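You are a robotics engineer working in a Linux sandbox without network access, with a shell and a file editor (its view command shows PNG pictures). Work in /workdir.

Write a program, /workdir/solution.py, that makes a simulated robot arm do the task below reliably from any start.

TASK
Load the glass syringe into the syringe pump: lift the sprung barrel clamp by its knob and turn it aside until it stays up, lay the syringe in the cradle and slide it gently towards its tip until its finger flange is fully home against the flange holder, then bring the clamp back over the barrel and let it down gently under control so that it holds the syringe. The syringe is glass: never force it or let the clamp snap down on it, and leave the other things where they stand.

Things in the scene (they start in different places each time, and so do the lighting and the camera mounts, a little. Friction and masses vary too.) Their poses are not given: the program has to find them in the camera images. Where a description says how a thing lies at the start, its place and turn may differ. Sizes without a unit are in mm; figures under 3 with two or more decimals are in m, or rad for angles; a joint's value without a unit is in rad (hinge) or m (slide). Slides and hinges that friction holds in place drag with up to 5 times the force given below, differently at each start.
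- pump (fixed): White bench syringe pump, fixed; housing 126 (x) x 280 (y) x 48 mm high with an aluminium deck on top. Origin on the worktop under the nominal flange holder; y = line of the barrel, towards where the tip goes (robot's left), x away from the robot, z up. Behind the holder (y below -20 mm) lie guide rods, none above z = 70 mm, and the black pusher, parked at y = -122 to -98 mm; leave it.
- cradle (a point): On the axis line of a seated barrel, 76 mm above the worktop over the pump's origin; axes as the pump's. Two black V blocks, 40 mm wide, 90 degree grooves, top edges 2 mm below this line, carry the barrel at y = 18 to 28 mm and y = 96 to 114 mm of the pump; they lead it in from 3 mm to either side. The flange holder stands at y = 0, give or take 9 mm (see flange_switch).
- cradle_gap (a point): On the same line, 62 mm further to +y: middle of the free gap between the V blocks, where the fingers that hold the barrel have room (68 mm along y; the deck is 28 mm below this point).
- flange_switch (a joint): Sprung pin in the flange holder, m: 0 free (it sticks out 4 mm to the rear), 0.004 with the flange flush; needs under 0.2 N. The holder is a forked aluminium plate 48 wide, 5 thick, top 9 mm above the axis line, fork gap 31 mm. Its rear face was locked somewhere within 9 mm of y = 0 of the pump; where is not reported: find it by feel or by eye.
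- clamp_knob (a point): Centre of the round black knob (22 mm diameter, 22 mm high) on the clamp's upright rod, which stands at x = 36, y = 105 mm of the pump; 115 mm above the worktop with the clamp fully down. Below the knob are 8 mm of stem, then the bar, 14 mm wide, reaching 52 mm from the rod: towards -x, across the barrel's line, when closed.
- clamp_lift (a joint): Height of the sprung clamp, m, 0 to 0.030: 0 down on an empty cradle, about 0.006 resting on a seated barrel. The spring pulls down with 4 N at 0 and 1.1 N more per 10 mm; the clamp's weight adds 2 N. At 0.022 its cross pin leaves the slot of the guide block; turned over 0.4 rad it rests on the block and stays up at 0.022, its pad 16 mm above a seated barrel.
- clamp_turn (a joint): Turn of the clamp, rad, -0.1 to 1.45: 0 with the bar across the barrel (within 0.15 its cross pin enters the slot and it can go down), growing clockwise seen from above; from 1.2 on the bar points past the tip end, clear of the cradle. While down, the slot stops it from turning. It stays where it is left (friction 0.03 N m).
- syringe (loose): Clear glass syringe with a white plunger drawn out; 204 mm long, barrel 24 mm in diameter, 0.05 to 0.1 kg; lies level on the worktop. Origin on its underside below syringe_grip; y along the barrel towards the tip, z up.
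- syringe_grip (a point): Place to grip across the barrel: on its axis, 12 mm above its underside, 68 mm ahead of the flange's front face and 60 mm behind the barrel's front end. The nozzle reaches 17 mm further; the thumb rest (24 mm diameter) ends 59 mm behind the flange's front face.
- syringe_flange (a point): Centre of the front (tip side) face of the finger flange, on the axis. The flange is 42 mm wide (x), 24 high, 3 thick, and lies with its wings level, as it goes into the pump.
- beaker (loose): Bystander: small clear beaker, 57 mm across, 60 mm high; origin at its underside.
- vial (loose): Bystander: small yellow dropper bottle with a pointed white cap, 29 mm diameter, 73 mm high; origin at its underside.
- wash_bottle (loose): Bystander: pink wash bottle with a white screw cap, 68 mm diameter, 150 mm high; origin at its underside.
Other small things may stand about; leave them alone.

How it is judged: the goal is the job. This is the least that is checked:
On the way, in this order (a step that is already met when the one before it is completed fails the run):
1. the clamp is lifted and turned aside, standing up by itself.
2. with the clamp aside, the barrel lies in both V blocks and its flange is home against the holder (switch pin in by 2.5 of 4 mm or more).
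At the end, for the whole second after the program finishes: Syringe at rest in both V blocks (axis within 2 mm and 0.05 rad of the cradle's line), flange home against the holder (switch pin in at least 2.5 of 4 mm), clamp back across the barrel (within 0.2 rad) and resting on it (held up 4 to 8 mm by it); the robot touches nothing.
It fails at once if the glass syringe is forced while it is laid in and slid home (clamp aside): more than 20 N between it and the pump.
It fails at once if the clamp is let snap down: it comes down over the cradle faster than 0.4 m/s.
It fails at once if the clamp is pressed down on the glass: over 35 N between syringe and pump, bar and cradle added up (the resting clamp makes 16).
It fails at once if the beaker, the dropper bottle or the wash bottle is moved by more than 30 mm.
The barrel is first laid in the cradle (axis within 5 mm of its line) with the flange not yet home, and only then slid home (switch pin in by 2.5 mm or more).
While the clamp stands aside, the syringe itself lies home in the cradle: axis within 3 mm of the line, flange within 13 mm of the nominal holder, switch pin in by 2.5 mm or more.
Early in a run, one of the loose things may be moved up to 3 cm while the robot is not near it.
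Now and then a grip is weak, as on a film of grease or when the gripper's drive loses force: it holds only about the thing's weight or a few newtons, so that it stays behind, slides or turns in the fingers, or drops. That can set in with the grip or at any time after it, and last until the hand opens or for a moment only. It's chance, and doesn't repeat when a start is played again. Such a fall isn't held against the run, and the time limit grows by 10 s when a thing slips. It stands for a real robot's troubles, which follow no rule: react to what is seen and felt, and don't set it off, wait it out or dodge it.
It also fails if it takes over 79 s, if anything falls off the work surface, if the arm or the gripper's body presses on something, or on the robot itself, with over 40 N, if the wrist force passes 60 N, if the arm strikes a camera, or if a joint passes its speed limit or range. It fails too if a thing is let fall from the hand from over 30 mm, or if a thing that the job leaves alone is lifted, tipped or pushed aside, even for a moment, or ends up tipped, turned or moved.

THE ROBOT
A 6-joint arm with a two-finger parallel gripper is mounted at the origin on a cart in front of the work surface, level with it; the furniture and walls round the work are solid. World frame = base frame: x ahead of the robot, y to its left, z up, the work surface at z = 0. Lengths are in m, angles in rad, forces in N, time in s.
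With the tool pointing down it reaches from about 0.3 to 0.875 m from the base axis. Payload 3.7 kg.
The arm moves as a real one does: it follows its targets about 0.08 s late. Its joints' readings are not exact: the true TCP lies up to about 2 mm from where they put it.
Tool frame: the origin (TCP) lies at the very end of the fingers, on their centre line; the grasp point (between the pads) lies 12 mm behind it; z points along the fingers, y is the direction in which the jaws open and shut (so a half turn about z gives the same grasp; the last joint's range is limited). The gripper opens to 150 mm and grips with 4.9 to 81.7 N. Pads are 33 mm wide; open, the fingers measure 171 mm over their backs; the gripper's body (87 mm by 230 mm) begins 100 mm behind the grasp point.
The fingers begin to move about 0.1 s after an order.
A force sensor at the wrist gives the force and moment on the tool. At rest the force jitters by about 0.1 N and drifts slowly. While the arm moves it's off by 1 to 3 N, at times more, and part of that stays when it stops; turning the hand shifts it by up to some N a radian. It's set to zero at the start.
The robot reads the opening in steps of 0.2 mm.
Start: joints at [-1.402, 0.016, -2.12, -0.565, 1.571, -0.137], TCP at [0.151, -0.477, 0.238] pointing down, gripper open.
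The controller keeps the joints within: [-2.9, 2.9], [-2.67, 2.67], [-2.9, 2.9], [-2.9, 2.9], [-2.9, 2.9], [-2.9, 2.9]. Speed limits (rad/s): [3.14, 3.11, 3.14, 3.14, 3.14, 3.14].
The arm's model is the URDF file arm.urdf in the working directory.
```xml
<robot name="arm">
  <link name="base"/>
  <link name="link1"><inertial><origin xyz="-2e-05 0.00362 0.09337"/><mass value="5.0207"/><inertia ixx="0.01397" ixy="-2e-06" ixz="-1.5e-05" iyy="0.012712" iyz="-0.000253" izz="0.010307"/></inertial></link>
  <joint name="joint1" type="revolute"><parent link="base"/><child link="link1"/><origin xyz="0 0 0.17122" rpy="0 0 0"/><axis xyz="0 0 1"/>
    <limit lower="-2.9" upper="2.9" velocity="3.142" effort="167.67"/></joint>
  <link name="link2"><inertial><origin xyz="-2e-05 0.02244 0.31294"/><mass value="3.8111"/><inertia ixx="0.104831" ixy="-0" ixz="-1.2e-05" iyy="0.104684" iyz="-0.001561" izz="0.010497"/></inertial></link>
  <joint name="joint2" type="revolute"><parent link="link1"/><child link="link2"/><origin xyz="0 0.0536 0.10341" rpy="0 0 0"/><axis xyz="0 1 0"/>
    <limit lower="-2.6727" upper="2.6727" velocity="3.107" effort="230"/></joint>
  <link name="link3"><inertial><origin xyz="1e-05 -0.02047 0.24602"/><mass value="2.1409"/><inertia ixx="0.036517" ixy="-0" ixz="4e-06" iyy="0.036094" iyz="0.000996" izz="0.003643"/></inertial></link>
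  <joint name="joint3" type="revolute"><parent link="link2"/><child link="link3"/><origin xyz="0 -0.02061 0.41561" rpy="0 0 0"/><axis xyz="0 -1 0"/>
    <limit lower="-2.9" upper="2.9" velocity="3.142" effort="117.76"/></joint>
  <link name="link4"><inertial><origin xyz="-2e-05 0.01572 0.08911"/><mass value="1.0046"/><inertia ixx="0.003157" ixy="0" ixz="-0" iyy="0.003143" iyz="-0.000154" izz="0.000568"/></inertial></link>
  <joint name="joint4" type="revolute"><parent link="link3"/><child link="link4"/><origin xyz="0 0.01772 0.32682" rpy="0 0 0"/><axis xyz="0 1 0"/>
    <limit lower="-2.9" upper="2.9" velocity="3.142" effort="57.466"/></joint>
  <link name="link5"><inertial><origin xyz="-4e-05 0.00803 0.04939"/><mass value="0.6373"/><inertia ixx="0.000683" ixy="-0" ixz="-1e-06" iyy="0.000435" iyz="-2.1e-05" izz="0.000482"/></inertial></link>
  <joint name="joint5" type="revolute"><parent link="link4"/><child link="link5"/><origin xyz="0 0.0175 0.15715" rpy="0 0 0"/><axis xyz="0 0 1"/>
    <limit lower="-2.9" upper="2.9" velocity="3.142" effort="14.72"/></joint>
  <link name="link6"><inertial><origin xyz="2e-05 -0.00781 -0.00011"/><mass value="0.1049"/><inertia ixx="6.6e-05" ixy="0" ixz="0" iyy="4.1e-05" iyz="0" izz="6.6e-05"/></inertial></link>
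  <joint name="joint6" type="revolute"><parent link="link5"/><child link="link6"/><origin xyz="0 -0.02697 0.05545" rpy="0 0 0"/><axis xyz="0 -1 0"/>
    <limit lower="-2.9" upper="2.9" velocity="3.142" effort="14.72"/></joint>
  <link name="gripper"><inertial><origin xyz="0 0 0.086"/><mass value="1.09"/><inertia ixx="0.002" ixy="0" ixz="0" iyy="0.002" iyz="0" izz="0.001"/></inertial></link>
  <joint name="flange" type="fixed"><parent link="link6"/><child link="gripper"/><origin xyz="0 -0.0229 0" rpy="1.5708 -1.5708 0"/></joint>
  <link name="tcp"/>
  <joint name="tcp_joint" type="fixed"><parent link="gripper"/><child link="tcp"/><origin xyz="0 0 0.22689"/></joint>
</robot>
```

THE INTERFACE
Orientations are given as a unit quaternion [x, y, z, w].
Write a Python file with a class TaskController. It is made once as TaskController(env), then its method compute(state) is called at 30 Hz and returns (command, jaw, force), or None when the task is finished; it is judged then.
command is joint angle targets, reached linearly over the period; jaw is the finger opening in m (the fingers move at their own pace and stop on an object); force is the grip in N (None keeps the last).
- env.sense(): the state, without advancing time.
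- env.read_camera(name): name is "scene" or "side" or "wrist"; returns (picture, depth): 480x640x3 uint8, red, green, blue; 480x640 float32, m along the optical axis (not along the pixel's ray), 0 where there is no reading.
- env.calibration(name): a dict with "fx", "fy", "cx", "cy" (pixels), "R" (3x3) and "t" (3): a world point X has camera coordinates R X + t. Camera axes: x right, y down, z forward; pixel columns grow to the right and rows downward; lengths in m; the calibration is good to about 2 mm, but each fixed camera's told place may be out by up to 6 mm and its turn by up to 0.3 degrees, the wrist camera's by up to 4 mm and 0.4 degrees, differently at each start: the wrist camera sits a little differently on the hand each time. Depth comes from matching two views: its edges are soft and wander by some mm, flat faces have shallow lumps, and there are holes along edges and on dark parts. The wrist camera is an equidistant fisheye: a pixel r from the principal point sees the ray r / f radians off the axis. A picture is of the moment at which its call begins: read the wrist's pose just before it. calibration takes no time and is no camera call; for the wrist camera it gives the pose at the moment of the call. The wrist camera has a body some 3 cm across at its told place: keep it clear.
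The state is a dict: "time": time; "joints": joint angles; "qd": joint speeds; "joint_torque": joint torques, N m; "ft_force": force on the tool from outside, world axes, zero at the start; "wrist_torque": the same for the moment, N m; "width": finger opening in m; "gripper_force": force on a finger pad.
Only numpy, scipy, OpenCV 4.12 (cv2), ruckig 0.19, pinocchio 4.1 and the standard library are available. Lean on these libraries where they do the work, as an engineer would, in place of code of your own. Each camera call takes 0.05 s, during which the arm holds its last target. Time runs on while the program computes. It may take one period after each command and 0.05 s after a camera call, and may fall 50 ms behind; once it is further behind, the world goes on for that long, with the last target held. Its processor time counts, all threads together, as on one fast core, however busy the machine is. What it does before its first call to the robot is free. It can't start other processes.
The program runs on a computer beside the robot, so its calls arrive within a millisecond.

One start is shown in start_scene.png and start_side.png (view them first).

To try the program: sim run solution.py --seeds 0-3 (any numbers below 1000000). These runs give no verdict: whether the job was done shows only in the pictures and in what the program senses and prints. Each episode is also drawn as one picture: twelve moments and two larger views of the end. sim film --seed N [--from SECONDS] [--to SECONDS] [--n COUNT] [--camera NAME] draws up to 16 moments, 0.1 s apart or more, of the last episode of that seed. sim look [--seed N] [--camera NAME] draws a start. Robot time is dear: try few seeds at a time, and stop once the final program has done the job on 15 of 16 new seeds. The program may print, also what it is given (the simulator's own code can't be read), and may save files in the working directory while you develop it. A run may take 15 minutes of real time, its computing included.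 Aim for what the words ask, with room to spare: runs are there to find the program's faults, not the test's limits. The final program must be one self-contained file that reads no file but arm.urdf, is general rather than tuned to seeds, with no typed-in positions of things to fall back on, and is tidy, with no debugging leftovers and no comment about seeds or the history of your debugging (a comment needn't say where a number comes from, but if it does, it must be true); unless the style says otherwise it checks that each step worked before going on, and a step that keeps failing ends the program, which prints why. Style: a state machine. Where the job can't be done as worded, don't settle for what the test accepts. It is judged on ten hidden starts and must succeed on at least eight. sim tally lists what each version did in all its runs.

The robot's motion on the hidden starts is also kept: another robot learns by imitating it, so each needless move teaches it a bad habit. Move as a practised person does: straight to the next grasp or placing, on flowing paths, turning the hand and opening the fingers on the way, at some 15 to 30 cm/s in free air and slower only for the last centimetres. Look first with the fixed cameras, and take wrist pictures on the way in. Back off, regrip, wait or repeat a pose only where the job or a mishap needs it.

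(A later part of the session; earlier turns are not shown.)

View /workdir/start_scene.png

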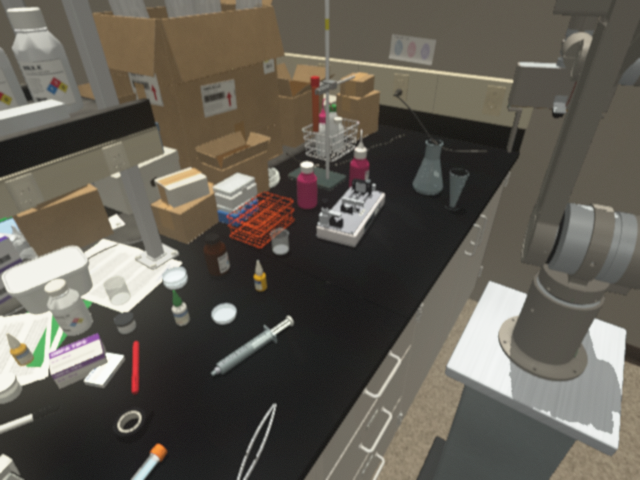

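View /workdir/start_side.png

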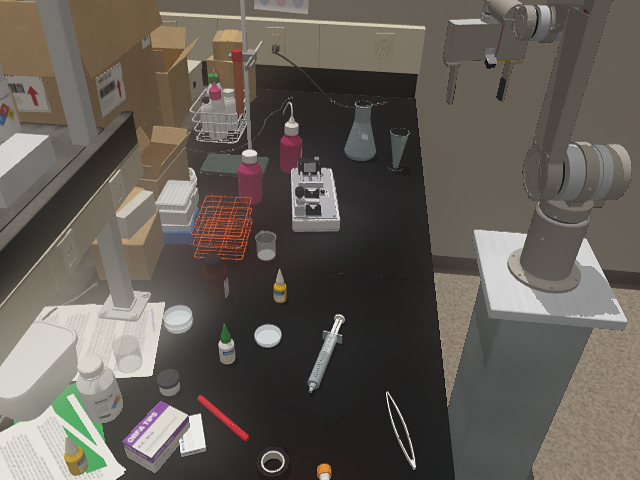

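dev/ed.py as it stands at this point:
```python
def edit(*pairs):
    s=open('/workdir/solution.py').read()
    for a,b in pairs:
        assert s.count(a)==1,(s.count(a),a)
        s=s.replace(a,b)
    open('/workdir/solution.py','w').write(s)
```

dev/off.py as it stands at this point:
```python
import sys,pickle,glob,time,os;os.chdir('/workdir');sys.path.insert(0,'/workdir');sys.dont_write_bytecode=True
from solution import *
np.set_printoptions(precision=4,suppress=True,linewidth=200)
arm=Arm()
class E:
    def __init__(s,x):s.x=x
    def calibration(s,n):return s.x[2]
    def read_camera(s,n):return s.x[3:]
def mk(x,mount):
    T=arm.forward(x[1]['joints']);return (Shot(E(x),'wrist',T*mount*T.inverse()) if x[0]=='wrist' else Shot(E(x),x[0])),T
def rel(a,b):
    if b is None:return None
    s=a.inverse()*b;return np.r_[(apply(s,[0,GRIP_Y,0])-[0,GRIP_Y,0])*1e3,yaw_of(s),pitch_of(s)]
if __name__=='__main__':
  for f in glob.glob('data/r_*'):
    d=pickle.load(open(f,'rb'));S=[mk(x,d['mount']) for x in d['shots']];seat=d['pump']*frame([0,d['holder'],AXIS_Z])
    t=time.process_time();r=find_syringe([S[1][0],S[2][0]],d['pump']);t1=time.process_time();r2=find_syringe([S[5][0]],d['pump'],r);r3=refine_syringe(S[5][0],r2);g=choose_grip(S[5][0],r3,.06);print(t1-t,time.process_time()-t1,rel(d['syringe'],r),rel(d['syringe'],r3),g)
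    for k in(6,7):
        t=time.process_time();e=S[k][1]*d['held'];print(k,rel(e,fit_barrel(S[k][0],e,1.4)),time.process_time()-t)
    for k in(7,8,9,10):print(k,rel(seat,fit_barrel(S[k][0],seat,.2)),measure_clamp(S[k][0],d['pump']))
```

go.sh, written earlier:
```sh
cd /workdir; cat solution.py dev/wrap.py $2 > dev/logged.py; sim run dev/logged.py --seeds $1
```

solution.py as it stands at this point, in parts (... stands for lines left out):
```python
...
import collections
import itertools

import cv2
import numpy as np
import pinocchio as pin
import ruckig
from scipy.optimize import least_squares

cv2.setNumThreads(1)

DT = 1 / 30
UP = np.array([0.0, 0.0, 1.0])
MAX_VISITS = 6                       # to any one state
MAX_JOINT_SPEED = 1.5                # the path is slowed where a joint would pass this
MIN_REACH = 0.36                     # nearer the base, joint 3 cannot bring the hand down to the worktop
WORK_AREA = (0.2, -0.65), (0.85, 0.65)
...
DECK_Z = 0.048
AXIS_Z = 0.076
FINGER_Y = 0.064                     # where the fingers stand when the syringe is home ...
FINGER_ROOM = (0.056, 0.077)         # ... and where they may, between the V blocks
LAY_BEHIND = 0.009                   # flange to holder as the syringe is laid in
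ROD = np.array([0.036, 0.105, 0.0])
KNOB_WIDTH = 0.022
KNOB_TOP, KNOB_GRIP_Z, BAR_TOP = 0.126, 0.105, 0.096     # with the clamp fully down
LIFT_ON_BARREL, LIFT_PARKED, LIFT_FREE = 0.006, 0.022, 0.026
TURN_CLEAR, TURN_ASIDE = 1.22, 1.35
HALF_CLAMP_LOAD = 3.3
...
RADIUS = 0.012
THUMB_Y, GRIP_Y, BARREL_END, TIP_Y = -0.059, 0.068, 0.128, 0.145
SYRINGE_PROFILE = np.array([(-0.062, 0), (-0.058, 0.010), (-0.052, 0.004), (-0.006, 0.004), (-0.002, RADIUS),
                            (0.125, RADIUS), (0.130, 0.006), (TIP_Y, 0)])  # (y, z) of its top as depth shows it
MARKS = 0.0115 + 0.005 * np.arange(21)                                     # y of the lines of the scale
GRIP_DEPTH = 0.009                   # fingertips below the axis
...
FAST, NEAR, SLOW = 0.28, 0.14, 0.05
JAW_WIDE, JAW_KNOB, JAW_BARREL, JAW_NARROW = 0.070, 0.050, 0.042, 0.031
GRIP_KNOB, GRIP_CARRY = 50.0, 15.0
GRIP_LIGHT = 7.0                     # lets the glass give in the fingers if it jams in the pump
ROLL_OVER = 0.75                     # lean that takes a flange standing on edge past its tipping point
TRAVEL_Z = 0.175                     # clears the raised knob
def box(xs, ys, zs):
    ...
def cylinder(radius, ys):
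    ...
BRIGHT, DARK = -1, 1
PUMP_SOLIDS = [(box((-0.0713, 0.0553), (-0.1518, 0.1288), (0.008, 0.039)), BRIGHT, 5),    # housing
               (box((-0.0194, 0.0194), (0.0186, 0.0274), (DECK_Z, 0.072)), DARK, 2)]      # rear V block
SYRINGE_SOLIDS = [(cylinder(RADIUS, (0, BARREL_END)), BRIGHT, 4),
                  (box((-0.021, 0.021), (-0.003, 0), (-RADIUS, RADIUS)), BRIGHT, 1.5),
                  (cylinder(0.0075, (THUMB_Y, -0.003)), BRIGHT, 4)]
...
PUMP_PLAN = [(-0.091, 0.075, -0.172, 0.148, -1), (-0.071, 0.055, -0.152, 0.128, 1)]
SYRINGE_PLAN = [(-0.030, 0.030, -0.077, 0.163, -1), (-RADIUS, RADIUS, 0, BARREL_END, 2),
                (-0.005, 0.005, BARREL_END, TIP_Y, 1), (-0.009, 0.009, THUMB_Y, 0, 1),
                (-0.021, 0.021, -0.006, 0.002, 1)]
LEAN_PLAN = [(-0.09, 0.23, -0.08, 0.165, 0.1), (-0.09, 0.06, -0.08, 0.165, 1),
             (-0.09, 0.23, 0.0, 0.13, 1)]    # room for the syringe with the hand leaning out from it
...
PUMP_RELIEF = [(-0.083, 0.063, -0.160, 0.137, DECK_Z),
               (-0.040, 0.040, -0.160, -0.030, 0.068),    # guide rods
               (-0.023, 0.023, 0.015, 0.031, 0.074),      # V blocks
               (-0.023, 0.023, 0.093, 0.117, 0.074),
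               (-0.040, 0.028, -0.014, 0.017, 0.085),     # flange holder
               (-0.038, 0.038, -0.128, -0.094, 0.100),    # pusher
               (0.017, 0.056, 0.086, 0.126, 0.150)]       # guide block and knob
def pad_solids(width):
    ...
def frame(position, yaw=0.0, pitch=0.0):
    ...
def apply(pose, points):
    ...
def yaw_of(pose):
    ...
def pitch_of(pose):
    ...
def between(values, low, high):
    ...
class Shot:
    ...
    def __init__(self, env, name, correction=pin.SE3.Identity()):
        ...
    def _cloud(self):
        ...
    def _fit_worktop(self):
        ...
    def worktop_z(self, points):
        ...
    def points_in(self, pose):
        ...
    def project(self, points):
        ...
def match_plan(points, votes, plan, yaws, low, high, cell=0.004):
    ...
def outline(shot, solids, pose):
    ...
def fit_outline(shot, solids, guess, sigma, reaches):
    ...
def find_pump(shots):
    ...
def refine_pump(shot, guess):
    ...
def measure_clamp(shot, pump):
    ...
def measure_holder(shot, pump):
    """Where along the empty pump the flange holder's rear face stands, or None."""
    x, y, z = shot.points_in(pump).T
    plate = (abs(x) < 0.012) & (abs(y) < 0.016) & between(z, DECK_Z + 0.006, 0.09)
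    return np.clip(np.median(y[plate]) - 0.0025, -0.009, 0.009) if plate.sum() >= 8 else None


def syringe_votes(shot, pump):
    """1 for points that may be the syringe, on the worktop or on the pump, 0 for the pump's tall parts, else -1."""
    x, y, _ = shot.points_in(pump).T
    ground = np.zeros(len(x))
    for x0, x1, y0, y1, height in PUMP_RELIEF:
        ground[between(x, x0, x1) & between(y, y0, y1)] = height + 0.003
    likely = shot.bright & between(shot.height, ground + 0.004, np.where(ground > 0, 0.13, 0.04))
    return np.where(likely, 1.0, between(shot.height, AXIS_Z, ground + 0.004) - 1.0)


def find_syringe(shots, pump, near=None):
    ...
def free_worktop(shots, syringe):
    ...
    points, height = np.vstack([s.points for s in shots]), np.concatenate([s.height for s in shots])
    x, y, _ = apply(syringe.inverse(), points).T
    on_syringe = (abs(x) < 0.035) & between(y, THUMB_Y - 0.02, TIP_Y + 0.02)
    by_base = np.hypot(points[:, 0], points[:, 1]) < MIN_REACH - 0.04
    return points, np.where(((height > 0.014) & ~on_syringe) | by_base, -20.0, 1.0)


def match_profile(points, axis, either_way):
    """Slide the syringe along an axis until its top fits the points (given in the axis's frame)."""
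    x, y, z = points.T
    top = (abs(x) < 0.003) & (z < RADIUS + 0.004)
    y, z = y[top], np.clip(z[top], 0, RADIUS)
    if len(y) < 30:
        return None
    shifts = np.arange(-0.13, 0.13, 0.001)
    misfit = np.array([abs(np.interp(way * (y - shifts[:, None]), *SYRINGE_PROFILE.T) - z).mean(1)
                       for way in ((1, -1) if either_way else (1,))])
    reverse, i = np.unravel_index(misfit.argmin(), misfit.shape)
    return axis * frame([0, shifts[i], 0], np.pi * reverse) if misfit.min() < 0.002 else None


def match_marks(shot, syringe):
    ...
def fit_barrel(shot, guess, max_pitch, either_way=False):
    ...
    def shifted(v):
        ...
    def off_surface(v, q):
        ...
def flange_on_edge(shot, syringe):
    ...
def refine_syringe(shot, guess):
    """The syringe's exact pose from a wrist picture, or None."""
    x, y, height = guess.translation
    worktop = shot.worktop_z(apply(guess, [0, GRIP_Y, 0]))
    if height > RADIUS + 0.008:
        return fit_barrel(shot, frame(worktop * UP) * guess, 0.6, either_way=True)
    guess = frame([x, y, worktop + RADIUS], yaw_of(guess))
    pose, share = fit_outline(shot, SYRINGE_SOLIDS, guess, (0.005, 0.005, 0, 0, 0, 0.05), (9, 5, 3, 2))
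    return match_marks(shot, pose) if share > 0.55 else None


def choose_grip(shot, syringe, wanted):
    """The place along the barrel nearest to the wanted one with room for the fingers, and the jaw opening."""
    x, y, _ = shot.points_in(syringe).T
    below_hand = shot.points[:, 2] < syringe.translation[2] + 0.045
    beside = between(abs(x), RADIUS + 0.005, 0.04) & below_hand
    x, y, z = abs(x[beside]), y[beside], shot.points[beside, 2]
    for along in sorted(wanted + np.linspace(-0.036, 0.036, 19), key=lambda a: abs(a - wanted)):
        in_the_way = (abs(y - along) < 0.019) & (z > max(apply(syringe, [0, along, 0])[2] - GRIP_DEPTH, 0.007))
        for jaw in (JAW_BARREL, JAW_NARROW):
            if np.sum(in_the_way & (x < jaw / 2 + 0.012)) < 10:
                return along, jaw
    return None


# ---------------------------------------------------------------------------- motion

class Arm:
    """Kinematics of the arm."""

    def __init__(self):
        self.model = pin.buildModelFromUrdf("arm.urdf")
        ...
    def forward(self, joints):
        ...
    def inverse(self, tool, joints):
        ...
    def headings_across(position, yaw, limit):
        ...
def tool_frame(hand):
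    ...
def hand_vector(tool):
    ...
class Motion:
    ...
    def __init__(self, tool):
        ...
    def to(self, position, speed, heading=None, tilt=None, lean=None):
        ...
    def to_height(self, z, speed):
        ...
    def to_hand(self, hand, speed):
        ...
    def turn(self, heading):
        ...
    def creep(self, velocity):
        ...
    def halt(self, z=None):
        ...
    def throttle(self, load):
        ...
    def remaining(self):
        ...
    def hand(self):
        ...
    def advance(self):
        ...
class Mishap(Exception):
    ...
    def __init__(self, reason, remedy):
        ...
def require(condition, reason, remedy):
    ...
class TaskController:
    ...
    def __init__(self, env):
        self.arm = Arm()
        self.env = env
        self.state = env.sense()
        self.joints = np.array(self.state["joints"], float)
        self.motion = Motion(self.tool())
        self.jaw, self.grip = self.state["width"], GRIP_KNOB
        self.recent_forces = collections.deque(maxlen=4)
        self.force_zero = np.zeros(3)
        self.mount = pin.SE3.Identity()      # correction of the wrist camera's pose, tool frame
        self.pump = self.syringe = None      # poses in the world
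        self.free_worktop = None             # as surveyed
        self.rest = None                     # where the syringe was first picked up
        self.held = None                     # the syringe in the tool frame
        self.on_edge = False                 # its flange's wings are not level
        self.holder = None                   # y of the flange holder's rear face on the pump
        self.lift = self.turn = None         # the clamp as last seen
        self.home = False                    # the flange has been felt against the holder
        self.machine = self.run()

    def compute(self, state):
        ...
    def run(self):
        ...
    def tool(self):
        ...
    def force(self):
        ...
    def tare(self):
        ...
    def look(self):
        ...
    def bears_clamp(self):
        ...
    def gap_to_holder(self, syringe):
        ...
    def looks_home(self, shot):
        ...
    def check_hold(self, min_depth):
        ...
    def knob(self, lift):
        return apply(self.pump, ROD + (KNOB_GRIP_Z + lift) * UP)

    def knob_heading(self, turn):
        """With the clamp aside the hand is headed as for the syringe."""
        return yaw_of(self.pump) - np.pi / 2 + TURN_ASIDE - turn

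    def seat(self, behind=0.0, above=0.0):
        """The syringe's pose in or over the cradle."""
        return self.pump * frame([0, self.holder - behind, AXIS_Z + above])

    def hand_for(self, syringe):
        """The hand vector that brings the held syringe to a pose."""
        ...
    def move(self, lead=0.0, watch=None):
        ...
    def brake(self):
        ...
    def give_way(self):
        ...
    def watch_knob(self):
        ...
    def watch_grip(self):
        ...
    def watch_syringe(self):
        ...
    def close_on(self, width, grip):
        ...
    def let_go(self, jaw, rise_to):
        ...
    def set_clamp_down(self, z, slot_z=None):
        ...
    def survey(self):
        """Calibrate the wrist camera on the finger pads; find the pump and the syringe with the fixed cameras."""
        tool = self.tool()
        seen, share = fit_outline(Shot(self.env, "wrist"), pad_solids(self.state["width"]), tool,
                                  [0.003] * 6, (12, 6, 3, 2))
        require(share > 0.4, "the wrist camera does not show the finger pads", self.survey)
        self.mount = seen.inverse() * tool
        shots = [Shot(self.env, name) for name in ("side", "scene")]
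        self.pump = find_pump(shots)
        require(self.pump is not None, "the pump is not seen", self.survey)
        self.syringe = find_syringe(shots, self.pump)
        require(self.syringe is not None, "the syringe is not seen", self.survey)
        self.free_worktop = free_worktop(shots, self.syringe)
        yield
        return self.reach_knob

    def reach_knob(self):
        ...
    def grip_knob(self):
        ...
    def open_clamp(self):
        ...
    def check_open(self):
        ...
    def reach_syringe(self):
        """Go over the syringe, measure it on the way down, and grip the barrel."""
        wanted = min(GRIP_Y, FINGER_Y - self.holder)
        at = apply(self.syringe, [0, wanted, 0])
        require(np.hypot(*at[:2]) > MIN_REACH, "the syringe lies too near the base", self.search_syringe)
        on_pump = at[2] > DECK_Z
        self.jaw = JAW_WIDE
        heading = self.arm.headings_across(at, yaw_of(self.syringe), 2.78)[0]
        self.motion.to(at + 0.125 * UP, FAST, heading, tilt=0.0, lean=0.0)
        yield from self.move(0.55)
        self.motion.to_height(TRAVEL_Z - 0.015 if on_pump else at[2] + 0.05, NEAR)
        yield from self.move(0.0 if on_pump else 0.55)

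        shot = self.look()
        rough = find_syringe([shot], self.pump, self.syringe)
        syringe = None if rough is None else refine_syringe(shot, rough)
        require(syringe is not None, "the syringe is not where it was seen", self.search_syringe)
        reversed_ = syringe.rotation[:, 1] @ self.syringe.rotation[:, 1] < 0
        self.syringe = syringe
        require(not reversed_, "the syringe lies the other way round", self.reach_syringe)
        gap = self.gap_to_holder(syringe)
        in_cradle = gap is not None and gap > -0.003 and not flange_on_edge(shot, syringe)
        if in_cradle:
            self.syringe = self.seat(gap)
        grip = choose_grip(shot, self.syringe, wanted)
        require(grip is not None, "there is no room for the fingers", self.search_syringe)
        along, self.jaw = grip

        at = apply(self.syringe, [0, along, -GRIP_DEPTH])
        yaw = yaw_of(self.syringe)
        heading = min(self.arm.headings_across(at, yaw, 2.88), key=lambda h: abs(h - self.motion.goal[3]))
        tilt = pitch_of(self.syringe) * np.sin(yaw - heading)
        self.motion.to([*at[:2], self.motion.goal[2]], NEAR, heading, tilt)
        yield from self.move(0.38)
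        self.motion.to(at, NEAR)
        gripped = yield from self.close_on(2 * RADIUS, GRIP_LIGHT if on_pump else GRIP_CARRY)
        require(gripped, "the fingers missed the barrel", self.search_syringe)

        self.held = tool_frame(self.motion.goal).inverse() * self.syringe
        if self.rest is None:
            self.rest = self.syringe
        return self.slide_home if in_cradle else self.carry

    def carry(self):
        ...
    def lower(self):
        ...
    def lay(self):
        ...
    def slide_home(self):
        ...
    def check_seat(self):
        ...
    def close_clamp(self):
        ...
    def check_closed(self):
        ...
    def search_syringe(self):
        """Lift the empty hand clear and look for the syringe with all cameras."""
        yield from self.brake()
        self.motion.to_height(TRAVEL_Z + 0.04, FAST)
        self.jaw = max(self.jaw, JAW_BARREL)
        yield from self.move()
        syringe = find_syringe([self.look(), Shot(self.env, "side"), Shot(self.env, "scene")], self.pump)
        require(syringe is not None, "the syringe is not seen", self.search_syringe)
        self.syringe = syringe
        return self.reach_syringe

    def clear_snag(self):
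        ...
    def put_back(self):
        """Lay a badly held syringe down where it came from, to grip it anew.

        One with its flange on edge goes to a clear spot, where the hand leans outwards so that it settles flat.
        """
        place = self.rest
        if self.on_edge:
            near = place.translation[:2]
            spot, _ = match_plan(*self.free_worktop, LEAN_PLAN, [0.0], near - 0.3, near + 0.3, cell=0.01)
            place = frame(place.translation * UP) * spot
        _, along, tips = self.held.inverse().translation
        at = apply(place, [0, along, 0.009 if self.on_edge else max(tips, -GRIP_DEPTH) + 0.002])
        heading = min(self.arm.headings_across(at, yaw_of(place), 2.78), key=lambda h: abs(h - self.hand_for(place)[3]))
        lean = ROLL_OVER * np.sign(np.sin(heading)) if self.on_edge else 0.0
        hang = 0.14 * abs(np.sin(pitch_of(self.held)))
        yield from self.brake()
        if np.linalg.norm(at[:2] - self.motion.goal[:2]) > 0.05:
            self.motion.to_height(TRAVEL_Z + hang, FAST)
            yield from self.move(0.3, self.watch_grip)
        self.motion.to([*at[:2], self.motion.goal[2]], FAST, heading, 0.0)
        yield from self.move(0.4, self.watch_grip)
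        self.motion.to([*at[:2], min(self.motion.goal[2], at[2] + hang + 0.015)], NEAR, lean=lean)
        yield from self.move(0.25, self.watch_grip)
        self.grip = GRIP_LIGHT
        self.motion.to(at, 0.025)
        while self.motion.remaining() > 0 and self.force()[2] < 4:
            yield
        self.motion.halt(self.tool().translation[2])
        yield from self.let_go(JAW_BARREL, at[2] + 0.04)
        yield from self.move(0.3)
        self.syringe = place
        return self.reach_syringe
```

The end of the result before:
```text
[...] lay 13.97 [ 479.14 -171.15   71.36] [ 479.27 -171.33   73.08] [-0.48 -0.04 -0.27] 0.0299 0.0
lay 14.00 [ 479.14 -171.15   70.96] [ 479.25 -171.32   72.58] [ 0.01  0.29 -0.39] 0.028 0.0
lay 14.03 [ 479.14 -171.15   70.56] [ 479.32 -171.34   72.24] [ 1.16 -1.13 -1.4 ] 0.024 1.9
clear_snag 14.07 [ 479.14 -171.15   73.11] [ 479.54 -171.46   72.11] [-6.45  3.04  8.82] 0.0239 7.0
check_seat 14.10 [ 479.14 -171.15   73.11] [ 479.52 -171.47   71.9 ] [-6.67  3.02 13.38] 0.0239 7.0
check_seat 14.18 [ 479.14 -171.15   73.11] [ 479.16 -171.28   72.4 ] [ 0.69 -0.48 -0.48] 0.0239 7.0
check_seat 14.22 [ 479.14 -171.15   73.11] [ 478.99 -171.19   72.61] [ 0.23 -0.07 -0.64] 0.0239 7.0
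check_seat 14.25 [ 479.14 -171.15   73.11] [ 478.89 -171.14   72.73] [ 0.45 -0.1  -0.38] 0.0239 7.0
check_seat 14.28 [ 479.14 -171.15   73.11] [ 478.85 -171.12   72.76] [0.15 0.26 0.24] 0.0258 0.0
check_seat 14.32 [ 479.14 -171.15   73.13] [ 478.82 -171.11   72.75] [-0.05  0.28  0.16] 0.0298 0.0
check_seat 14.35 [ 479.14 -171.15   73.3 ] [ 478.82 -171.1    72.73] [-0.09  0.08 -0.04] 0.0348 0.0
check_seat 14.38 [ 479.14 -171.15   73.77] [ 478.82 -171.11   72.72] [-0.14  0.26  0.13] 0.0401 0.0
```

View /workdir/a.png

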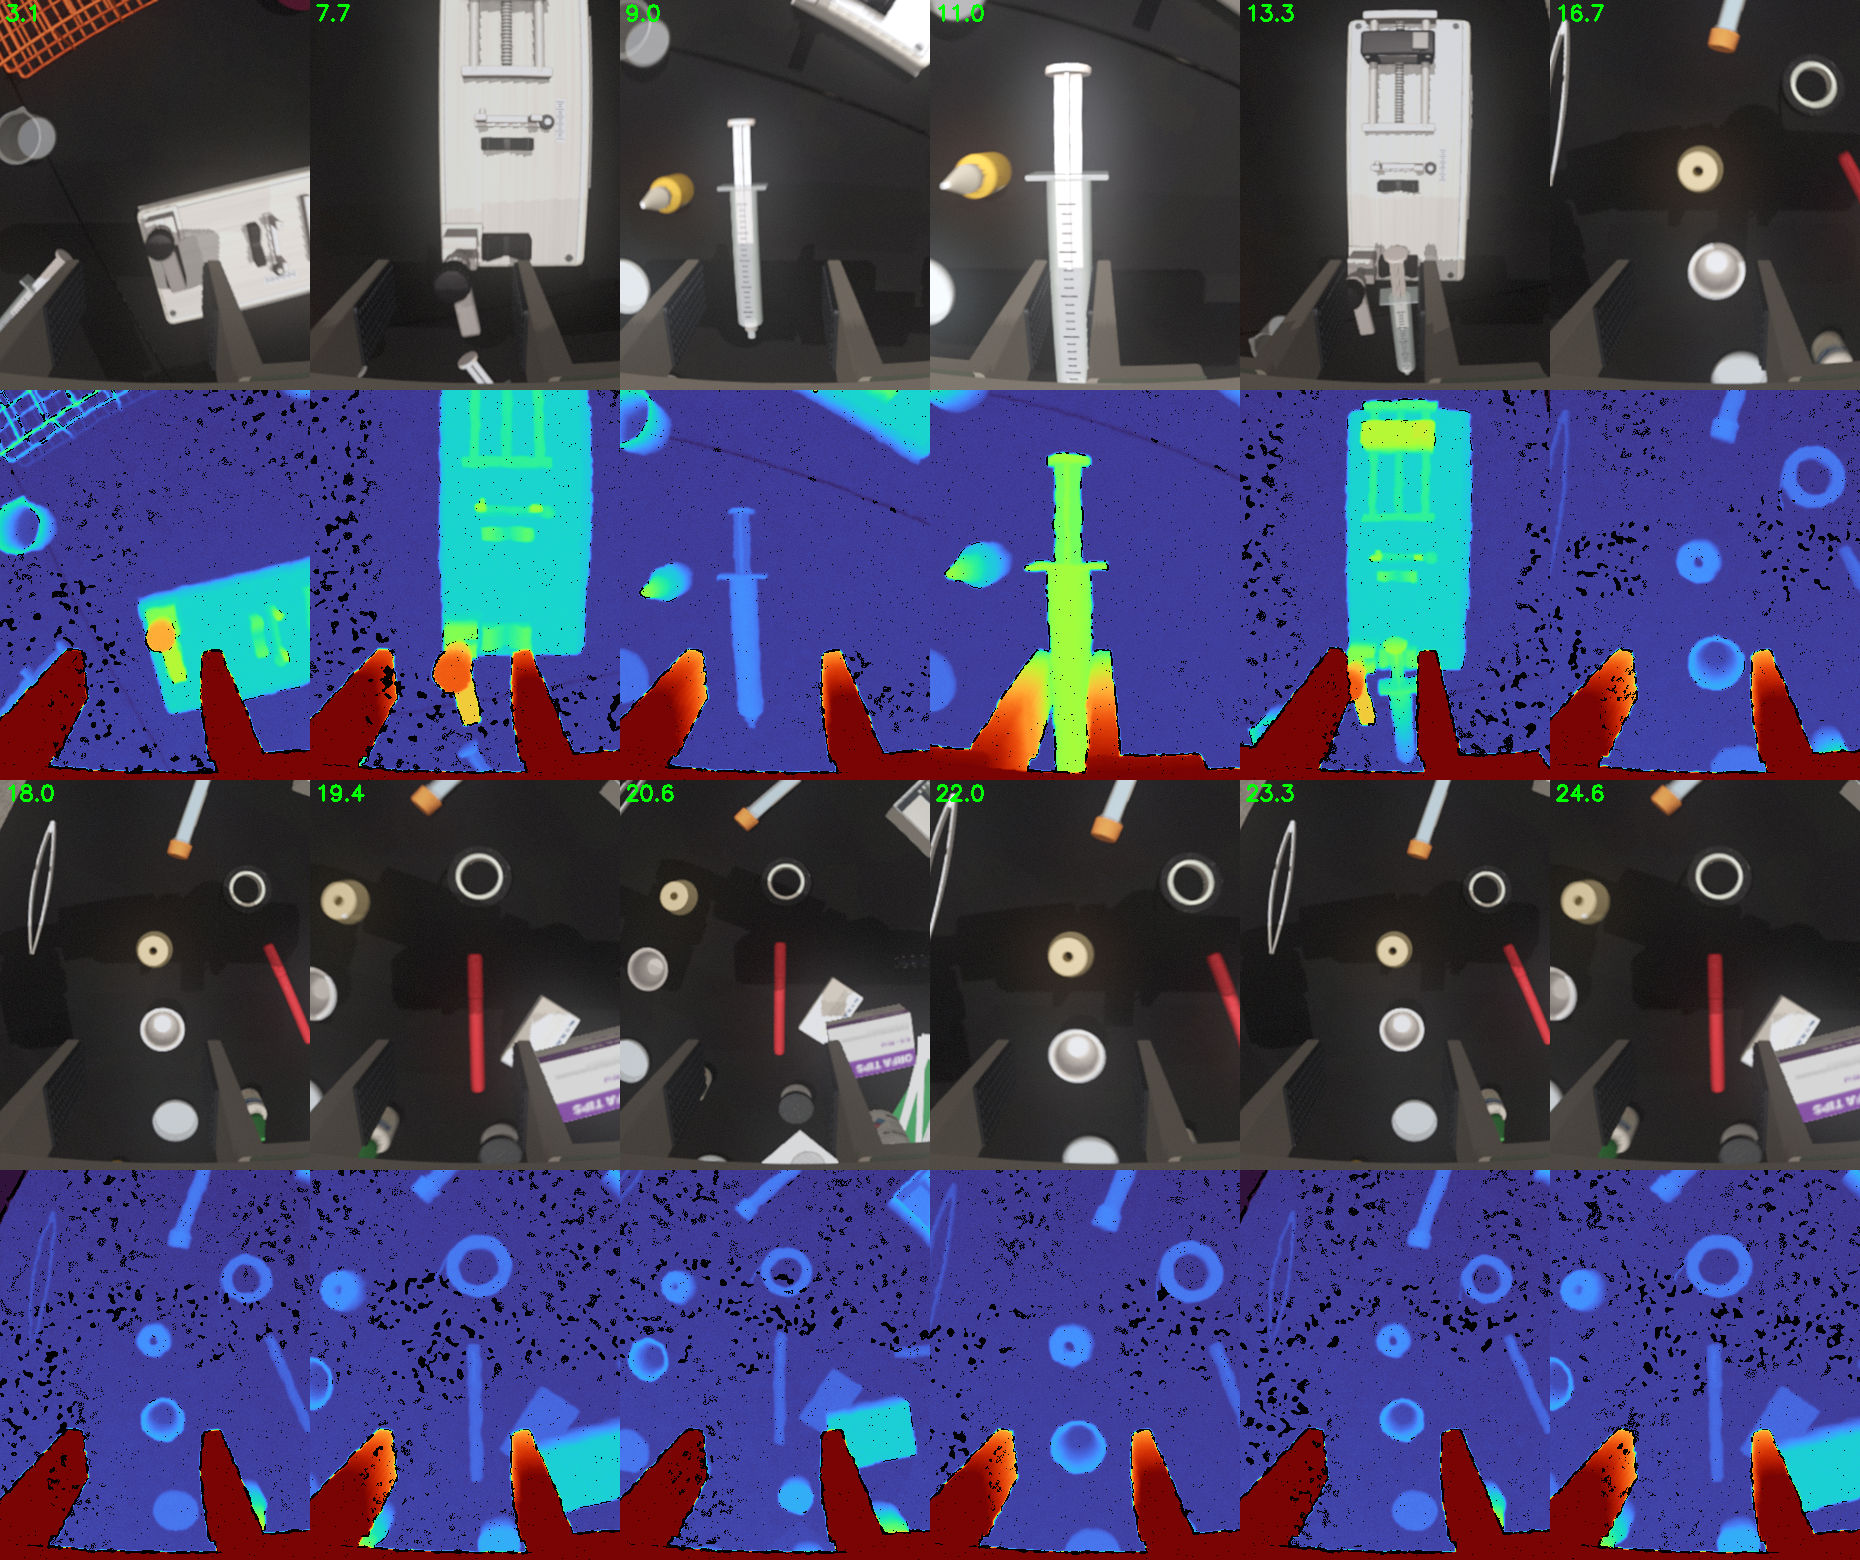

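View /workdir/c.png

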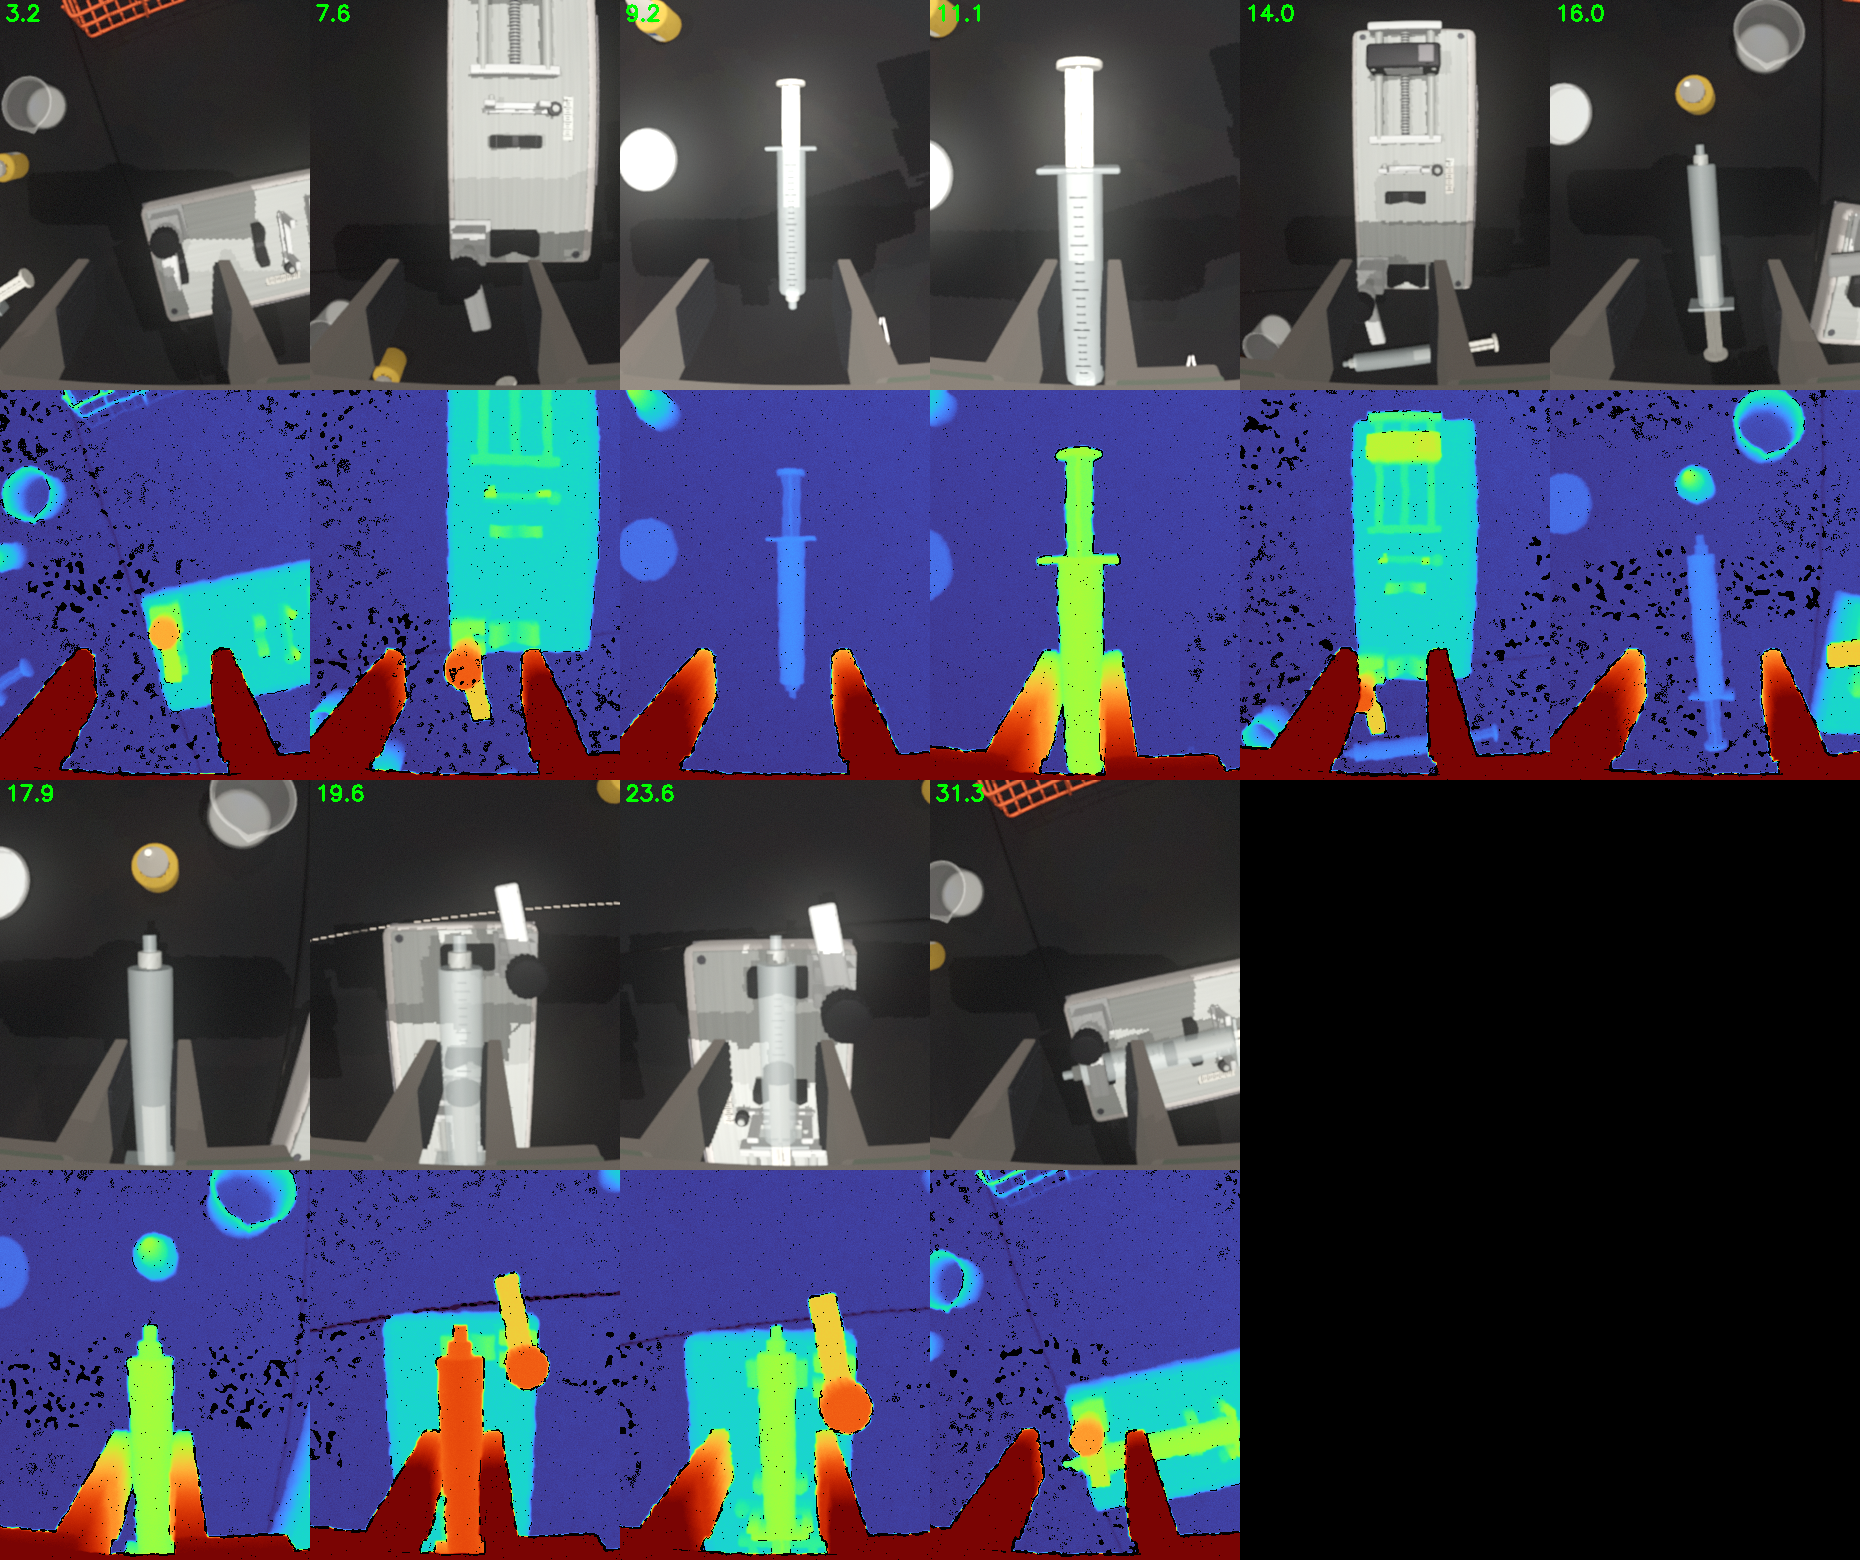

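```bash
cd /workdir/dev; python - <<'E'
from ed import edit
s=open('../solution.py').read()
old=s[s.index("def syringe_votes("):s.index("def match_profile(")]
cg=s[s.index("def choose_grip("):s.index("# ---------------------------------------------------------------------------- motion")]
edit((old,'''class Clutter:
    """What stood on the worktop at the survey, the syringe apart."""

    def __init__(self, shots, syringe):
        self.points = np.vstack([s.points for s in shots])
        x, y, _ = apply(syringe.inverse(), self.points).T
        on_syringe = (abs(x) < 0.035) & between(y, THUMB_Y - 0.02, TIP_Y + 0.02)
        self.taken = (np.concatenate([s.height for s in shots]) > 0.011) & ~on_syringe

    def covers(self, points):
        distance, _ = cKDTree(self.points[self.taken, :2]).query(points[:, :2], distance_upper_bound=0.006)
        return np.isfinite(distance)

    def clear_spot(self, plan, near):
        """A place near the given one, not too close to the base, where the plan covers only bare worktop."""
        by_base = np.hypot(*self.points[:, :2].T) < MIN_REACH - 0.04
        votes = np.where(self.taken | by_base, -20.0, 1.0)
        return match_plan(self.points, votes, plan, [0.0], near - 0.3, near + 0.3, cell=0.01)[0]


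def syringe_votes(points, bright, pump, clutter):
    """1 for points that may be the syringe, 0 for the pump's tall parts, else -1.

    Without a record of the clutter only low things count; with one, whatever is new, also on the pump.
    """
    height = points[:, 2]
    if clutter is None:
        return np.where(bright & between(height, 0.004, 0.036), 1.0, -1.0)
    x, y, _ = apply(pump.inverse(), points).T
    ground = np.zeros(len(x))
    for x0, x1, y0, y1, top in PUMP_RELIEF:
        ground[between(x, x0, x1) & between(y, y0, y1)] = top + 0.003
    likely = bright & between(height, ground + 0.004, 0.13)
    off_pump = likely & (ground == 0) & ((height < 0.04) | (np.hypot(x, y) > 0.2))
    likely[off_pump] = ~clutter.covers(points[off_pump])
    return np.where(likely, 1.0, between(height, AXIS_Z, ground + 0.004) - 1.0)


def find_syringe(shots, pump, clutter=None, near=None):
    """The syringe's rough pose over the worktop, anywhere or near a given one, or None."""
    points = np.vstack([np.c_[s.points[:, :2], s.height] for s in shots])
    votes = syringe_votes(points, np.concatenate([s.bright for s in shots]), pump, clutter)
    middle = [0, (THUMB_Y + TIP_Y) / 2, 0]
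    area, yaws = WORK_AREA, np.linspace(-np.pi / 2, np.pi / 2, 30, endpoint=False)
    if near is not None:
        at = apply(near, middle)[:2]
        area, yaws = (at - 0.17, at + 0.17), yaw_of(near) + np.linspace(-0.4, 0.4, 9)
    pose, _ = match_plan(points, votes, SYRINGE_PLAN, np.r_[yaws, yaws + np.pi], *area)
    at, yaws = apply(pose, middle)[:2], yaw_of(pose) + np.linspace(-0.04, 0.04, 3)
    pose, score = match_plan(points, votes, SYRINGE_PLAN, np.r_[yaws, yaws + np.pi], at - 0.14, at + 0.14)
    x, y, z = apply(pose.inverse(), points[votes > 0]).T
    ridge = (abs(x) < 0.006) & between(y, 0.01, BARREL_END - 0.015)
    if score < 0.4 or ridge.sum() < 10:
        return None
    slope, top = np.polyfit(y[ridge], z[ridge], 1)
    if np.median(z[ridge]) < 2 * RADIUS + 0.008:
        return frame(RADIUS * UP) * pose
    return pose * frame((top - RADIUS) * UP, pitch=np.arctan(slope))


'''),
(cg,'''def choose_grip(shot, syringe, wanted, clamp_tops):
    """The place along the barrel nearest to the wanted one with room for the hand, and the jaw opening, or None."""
    x, y, z = shot.points_in(syringe).T
    off_worktop = shot.height > 0.007
    beside = between(abs(x), RADIUS + 0.005, 0.04) & between(z, -GRIP_DEPTH, 0.045) & off_worktop
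    x, y = abs(x[beside]), y[beside]
    cx, cy, cz = apply(syringe.inverse(), clamp_tops).T
    for along in sorted(wanted + np.linspace(-0.04, 0.04, 21), key=lambda a: abs(a - wanted)):
        under_body = (abs(cx) < 0.13) & (abs(cy - along) < 0.058) & (cz > 0.097)
        under_fingers = (abs(cx) < 0.045) & (abs(cy - along) < 0.029) & (cz > -GRIP_DEPTH)
        if (under_body | under_fingers).any():
            continue
        for jaw in (JAW_BARREL, JAW_NARROW):
            if np.sum((abs(y - along) < 0.019) & (x < jaw / 2 + 0.012)) < 10:
                return along, jaw
    return None


'''),
("from scipy.optimize import least_squares\n","from scipy.optimize import least_squares\nfrom scipy.spatial import cKDTree\n"),
("if height > RADIUS + 0.008:","if apply(guess, [0, GRIP_Y, 0])[2] > RADIUS + 0.004:"),
("x, y, height = guess.translation","x, y, _ = guess.translation"),
("self.free_worktop = free_worktop(shots, self.syringe)","self.clutter = Clutter(shots, self.syringe)"),
("        self.free_worktop = None             # as surveyed\n","        self.clutter = None\n"),
('''            near = place.translation[:2]
            spot, _ = match_plan(*self.free_worktop, LEAN_PLAN, [0.0], near - 0.3, near + 0.3, cell=0.01)
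            place = frame(place.translation * UP) * spot
''','''            place = frame(place.translation * UP) * self.clutter.clear_spot(LEAN_PLAN, place.translation[:2])
'''),
("0.009 if self.on_edge","0.010 if self.on_edge"),
("self.let_go(JAW_BARREL, at[2] + 0.04)\n        yield from self.move(0.3)","self.let_go(JAW_NARROW + 0.004, at[2] + 0.04)\n        yield from self.move(0.25)"),
("        on_pump = at[2] > DECK_Z\n","        first_time = self.rest is None   # later it may lie by or on the pump, so it is viewed from higher up\n"),
('''        self.motion.to(at + 0.125 * UP, FAST, heading, tilt=0.0, lean=0.0)
        yield from self.move(0.55)
        self.motion.to_height(TRAVEL_Z - 0.015 if on_pump else at[2] + 0.05, NEAR)
        yield from self.move(0.0 if on_pump else 0.55)
''','''        self.motion.to([*at[:2], 0.137 if first_time else TRAVEL_Z - 0.015], FAST, heading, tilt=0.0, lean=0.0)
        if first_time:
            yield from self.move(0.55)
            self.motion.to_height(0.062, NEAR)
        yield from self.move(0.55 if first_time else 0.1)
'''),
("find_syringe([shot], self.pump, self.syringe)","find_syringe([shot], self.pump, None if first_time else self.clutter, near=self.syringe)"),
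("choose_grip(shot, self.syringe, wanted)","choose_grip(shot, self.syringe, wanted, self.clamp_tops())"),
("GRIP_LIGHT if on_pump else","GRIP_LIGHT if at[2] > 2 * RADIUS else"),
('''        syringe = find_syringe([self.look(), Shot(self.env, "side"), Shot(self.env, "scene")], self.pump)
''','''        shots = [self.look(), Shot(self.env, "side"), Shot(self.env, "scene")]
        syringe = find_syringe(shots, self.pump, None if self.rest is None else self.clutter)
'''),
("self.jaw = max(self.jaw, JAW_BARREL)\n        yield from self.move()","yield from self.move(0.4)\n        self.jaw = JAW_WIDE\n        yield from self.move()"),
('''        self.motion.to_height(TRAVEL_Z + 0.04, FAST)
''','''        yield from self.let_go(max(self.jaw, JAW_NARROW), TRAVEL_Z + 0.04)
'''),
("        self.motion.to([*at[:2], self.motion.goal[2]], NEAR, heading, tilt)\n","        normal = self.syringe.rotation[:, 2]\n        self.motion.to(at + normal * (self.motion.goal[2] - at[2]) / normal[2], NEAR, heading, tilt)\n"),
("    def seat(self",'''    def clamp_tops(self):
        """The top of the knob and of the bar's end, as last seen."""
        bar_end = 0.045 * np.array([-np.cos(self.turn), np.sin(self.turn), 0]) + BAR_TOP * UP
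        return apply(self.pump, ROD + self.lift * UP + [KNOB_TOP * UP, bar_end])

    def seat(self'''))
E
cat > t11.py <<'E'
from off import *
for f in glob.glob('data/r_*'):
    d=pickle.load(open(f,'rb'));S=[mk(x,d['mount'])[0] for x in d['shots']];r=find_syringe(S[1:3],d['pump']);C=Clutter(S[1:3],r)
    print(f,rel(d['pump'],r),C.clear_spot(LEAN_PLAN,r.translation[:2]).translation)
    for i in range(4,len(S)):
        if d['shots'][i][0]=='side':print('   ',rel(d['pump'],find_syringe(S[i-1:i+2],d['pump'],C)))
E
python t11.py; cd ..; sed -i "s/^55950:.*/55950:[('carry',2.1,.03,.4)],/; s/^55979:.*/55979:[('carry',1.45,.03,.4)],/" dev/inj.py;  bash dev/go.sh 9,10,12,15 dev/inj.py
```

```text
data/r_55364.pkl [-44.3211 260.1023  12.666    0.5548  -0.    ] [0.3639 0.2342 0.    ]
    [ -3.7036 139.2777  30.1283   0.0559  -0.337 ]
    [ -4.3727 124.56    30.7606   3.1328   0.3074]
    [ -4.3712 124.7299  33.4448   3.1328   0.3155]
    [ -5.1682 128.6704  28.6944   3.1328   0.3165]
    [ -5.1703 128.432   32.613    3.1328   0.305 ]
    [ -5.7539 125.0131  29.1301   3.0681   0.3261]
data/r_55979.pkl [-118.1997  254.2194   11.4678   -0.1621   -0.    ] [0.3753 0.2215 0.    ]
    [ 0.3223  1.7863 72.6074 -0.0174 -0.0009]
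data/r_54971.pkl [-326.461   381.8617   11.9599    0.6637   -0.    ] [0.372  0.2239 0.    ]
data/r_53403.pkl [-18.2327 403.258   12.2401   0.1141   0.    ] [0.4073 0.0175 0.    ]
data/r_55881.pkl [-30.7732 353.4242  11.0812   0.3152   0.    ] [0.3439 0.2624 0.    ]
    [ 10.9792 169.9708  11.0812  -1.4003   0.    ]
data/r_55950.pkl [ 50.3683 397.8136  11.5741   0.5216   0.    ] [0.3529 0.2585 0.    ]
    [ 29.4338 402.8877  11.5741   0.5216   0.    ]
data/r_56034.pkl [-47.815  367.7914  12.9257  -0.1257  -0.    ] [0.363  0.2415 0.    ]
    [ 64.7196 301.1583  12.9257  -0.1257  -0.    ]
data/r_55550.pkl [ 39.9173 551.0141  10.9095  -0.1969   0.    ] [0.3513 0.2595 0.    ]
    [-164.3343  162.1676   10.9095   -0.1569    0.    ]
seed 9: ran (30.67 s, 0.46 s of it while the program computed)
  peaks (forces smoothed over 0.04 s; joint_speed as a share of its limit): {'wrist_N': 9.58, 'joint_speed': 0.45}
  printed:
    12.9 s, lower: the syringe slipped out
    The syringe is loaded and clamped.
    survey@0.0(0.0N) reach_knob@0.4(4.4N) grip_knob@3.5(2.0N) open_clamp@4.7(10.6N) check_open@7.4(5.7N) reach_syringe@8.0(3.4N) carry@10.8(4.5N) lower@12.6(2.4N) search_syringe@12.9(2.5N) reach_syringe@14.3(3.3N) carry@17.7(4.0N) lower@19.1(4.2N) lay@20.2(1.7N) [ 0.2 -9.1  0.6] slide_home@21.3(3.2N) [-0.   1.7  0.4] check_seat@22.7(5.3N) grip_knob@23.4(9.0N) close_clamp@24.9(9.8N) check_closed@28.4(4.5N) @29.3(0.4N)
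    clamp 0.0050 0.015 holder 0.0042 syr [0.4478 0.193  0.0118] -0.01 pump [ 0.5895 -0.0585  0.0006] 0.12
    data/r_55979.pkl
seed 10: ran (42.93 s, 0.24 s of it while the program computed)
  peaks (forces smoothed over 0.04 s; joint_speed as a share of its limit): {'wrist_N': 11.14, 'joint_speed': 0.45}
  printed:
    14.0 s, lay: the syringe stopped above the V blocks
    14.8 s, check_seat: the syringe is not home
    17.3 s: the syringe has shifted in the fingers
    17.3 s, carry: the flange stands on edge
    35.1 s, close_clamp: the knob slipped
    36.0 s, check_closed: the clamp is not resting on the barrel
    The syringe is loaded and clamped.
    survey@0.0(0.0N) reach_knob@0.4(2.9N) grip_knob@2.8(2.0N) open_clamp@4.1(10.5N) check_open@6.8(3.9N) reach_syringe@7.4(3.4N) carry@10.5(3.6N) lower@12.7(3.4N) lay@13.8(2.3N) [ 0.2 -9.2  5.5] clear_snag@14.0(11.0N) check_seat@14.1(15.1N) reach_syringe@14.8(3.7N) carry@16.6(2.6N) put_back@17.3(4.1N) reach_syringe@22.9(2.5N) carry@26.5(4.9N) lower@29.0(3.7N) lay@30.0(1.6N) [ 0.1 -9.   0.2] slide_home@31.3(3.1N) [ 0.2  1.2 -0. ] check_seat@32.6(5.7N) grip_knob@33.3(6.3N) close_clamp@34.8(7.3N) check_closed@35.1(1.7N) grip_knob@36.0(6.0N) close_clamp@37.2(10.2N) check_closed@40.6(3.3N) @41.6(0.8N)
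    clamp 0.0056 -0.014 holder 0.0007 syr [0.5295 0.1574 0.0117] -0.04 pump [ 0.4707 -0.2254 -0.0003] -0.15
    data/r_53403.pkl
seed 12: ran (31.69 s, 0.44 s of it while the program computed)
  peaks (forces smoothed over 0.04 s; joint_speed as a share of its limit): {'wrist_N': 9.74, 'joint_speed': 0.45}
  printed:
    13.1 s, lower: the syringe slipped out
    The syringe is loaded and clamped.
    survey@0.0(0.0N) reach_knob@0.4(3.5N) grip_knob@2.9(2.7N) open_clamp@4.0(10.9N) check_open@6.7(4.0N) reach_syringe@7.3(3.3N) carry@10.4(4.4N) lower@12.7(3.1N) search_syringe@13.1(2.7N) reach_syringe@14.6(2.5N) carry@18.5(3.8N) lower@19.8(2.8N) lay@20.9(1.3N) [ 0.2 -9.  -0.8] slide_home@22.6(2.5N) [ 0.4  0.8 -0.9] check_seat@23.8(5.4N) grip_knob@24.5(6.2N) close_clamp@26.0(9.9N) check_closed@29.4(2.9N) @30.3(0.6N)
    clamp 0.0052 -0.028 holder -0.0018 syr [0.551  0.2549 0.0126] 0.37 pump [ 0.4266 -0.1447  0.0004] -0.14
    data/r_55950.pkl
seed 15: ran (41.24 s, 0.56 s of it while the program computed)
  peaks (forces smoothed over 0.04 s; joint_speed as a share of its limit): {'wrist_N': 9.59, 'joint_speed': 0.44}
  printed:
    12.4 s, lower: the syringe slipped out
    18.1 s: the syringe has shifted in the fingers
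    18.1 s, carry: the flange stands on edge
    The syringe is loaded and clamped.
    survey@0.0(0.0N) reach_knob@0.4(3.4N) grip_knob@3.1(4.2N) open_clamp@4.4(10.5N) check_open@7.1(4.3N) reach_syringe@7.7(2.8N) carry@10.4(3.9N) lower@12.2(3.5N) search_syringe@12.4(2.6N) reach_syringe@13.6(3.0N) carry@17.6(5.2N) put_back@18.1(6.3N) reach_syringe@24.0(2.1N) carry@27.8(4.1N) lower@30.0(3.3N) lay@31.0(0.9N) [ 0.2 -9.   0.4] slide_home@32.2(2.8N) [ 0.2 -0.3  0.4] check_seat@33.3(5.1N) grip_knob@33.9(6.4N) close_clamp@35.4(10.2N) check_closed@38.9(3.4N) @39.8(0.9N)
    clamp 0.0057 0.062 holder 0.0018 syr [0.5385 0.1819 0.0114] 0.35 pump [ 0.4734 -0.1049 -0.0006] -0.20
    data/r_55364.pkl
seed 9 drawn, picture: /workdir/pics/film_43_9.png
seed 10 drawn, picture: /workdir/pics/film_43_10.png
seed 12 drawn, picture: /workdir/pics/film_43_12.png
seed 15 drawn, picture: /workdir/pics/film_43_15.png
4 run
```

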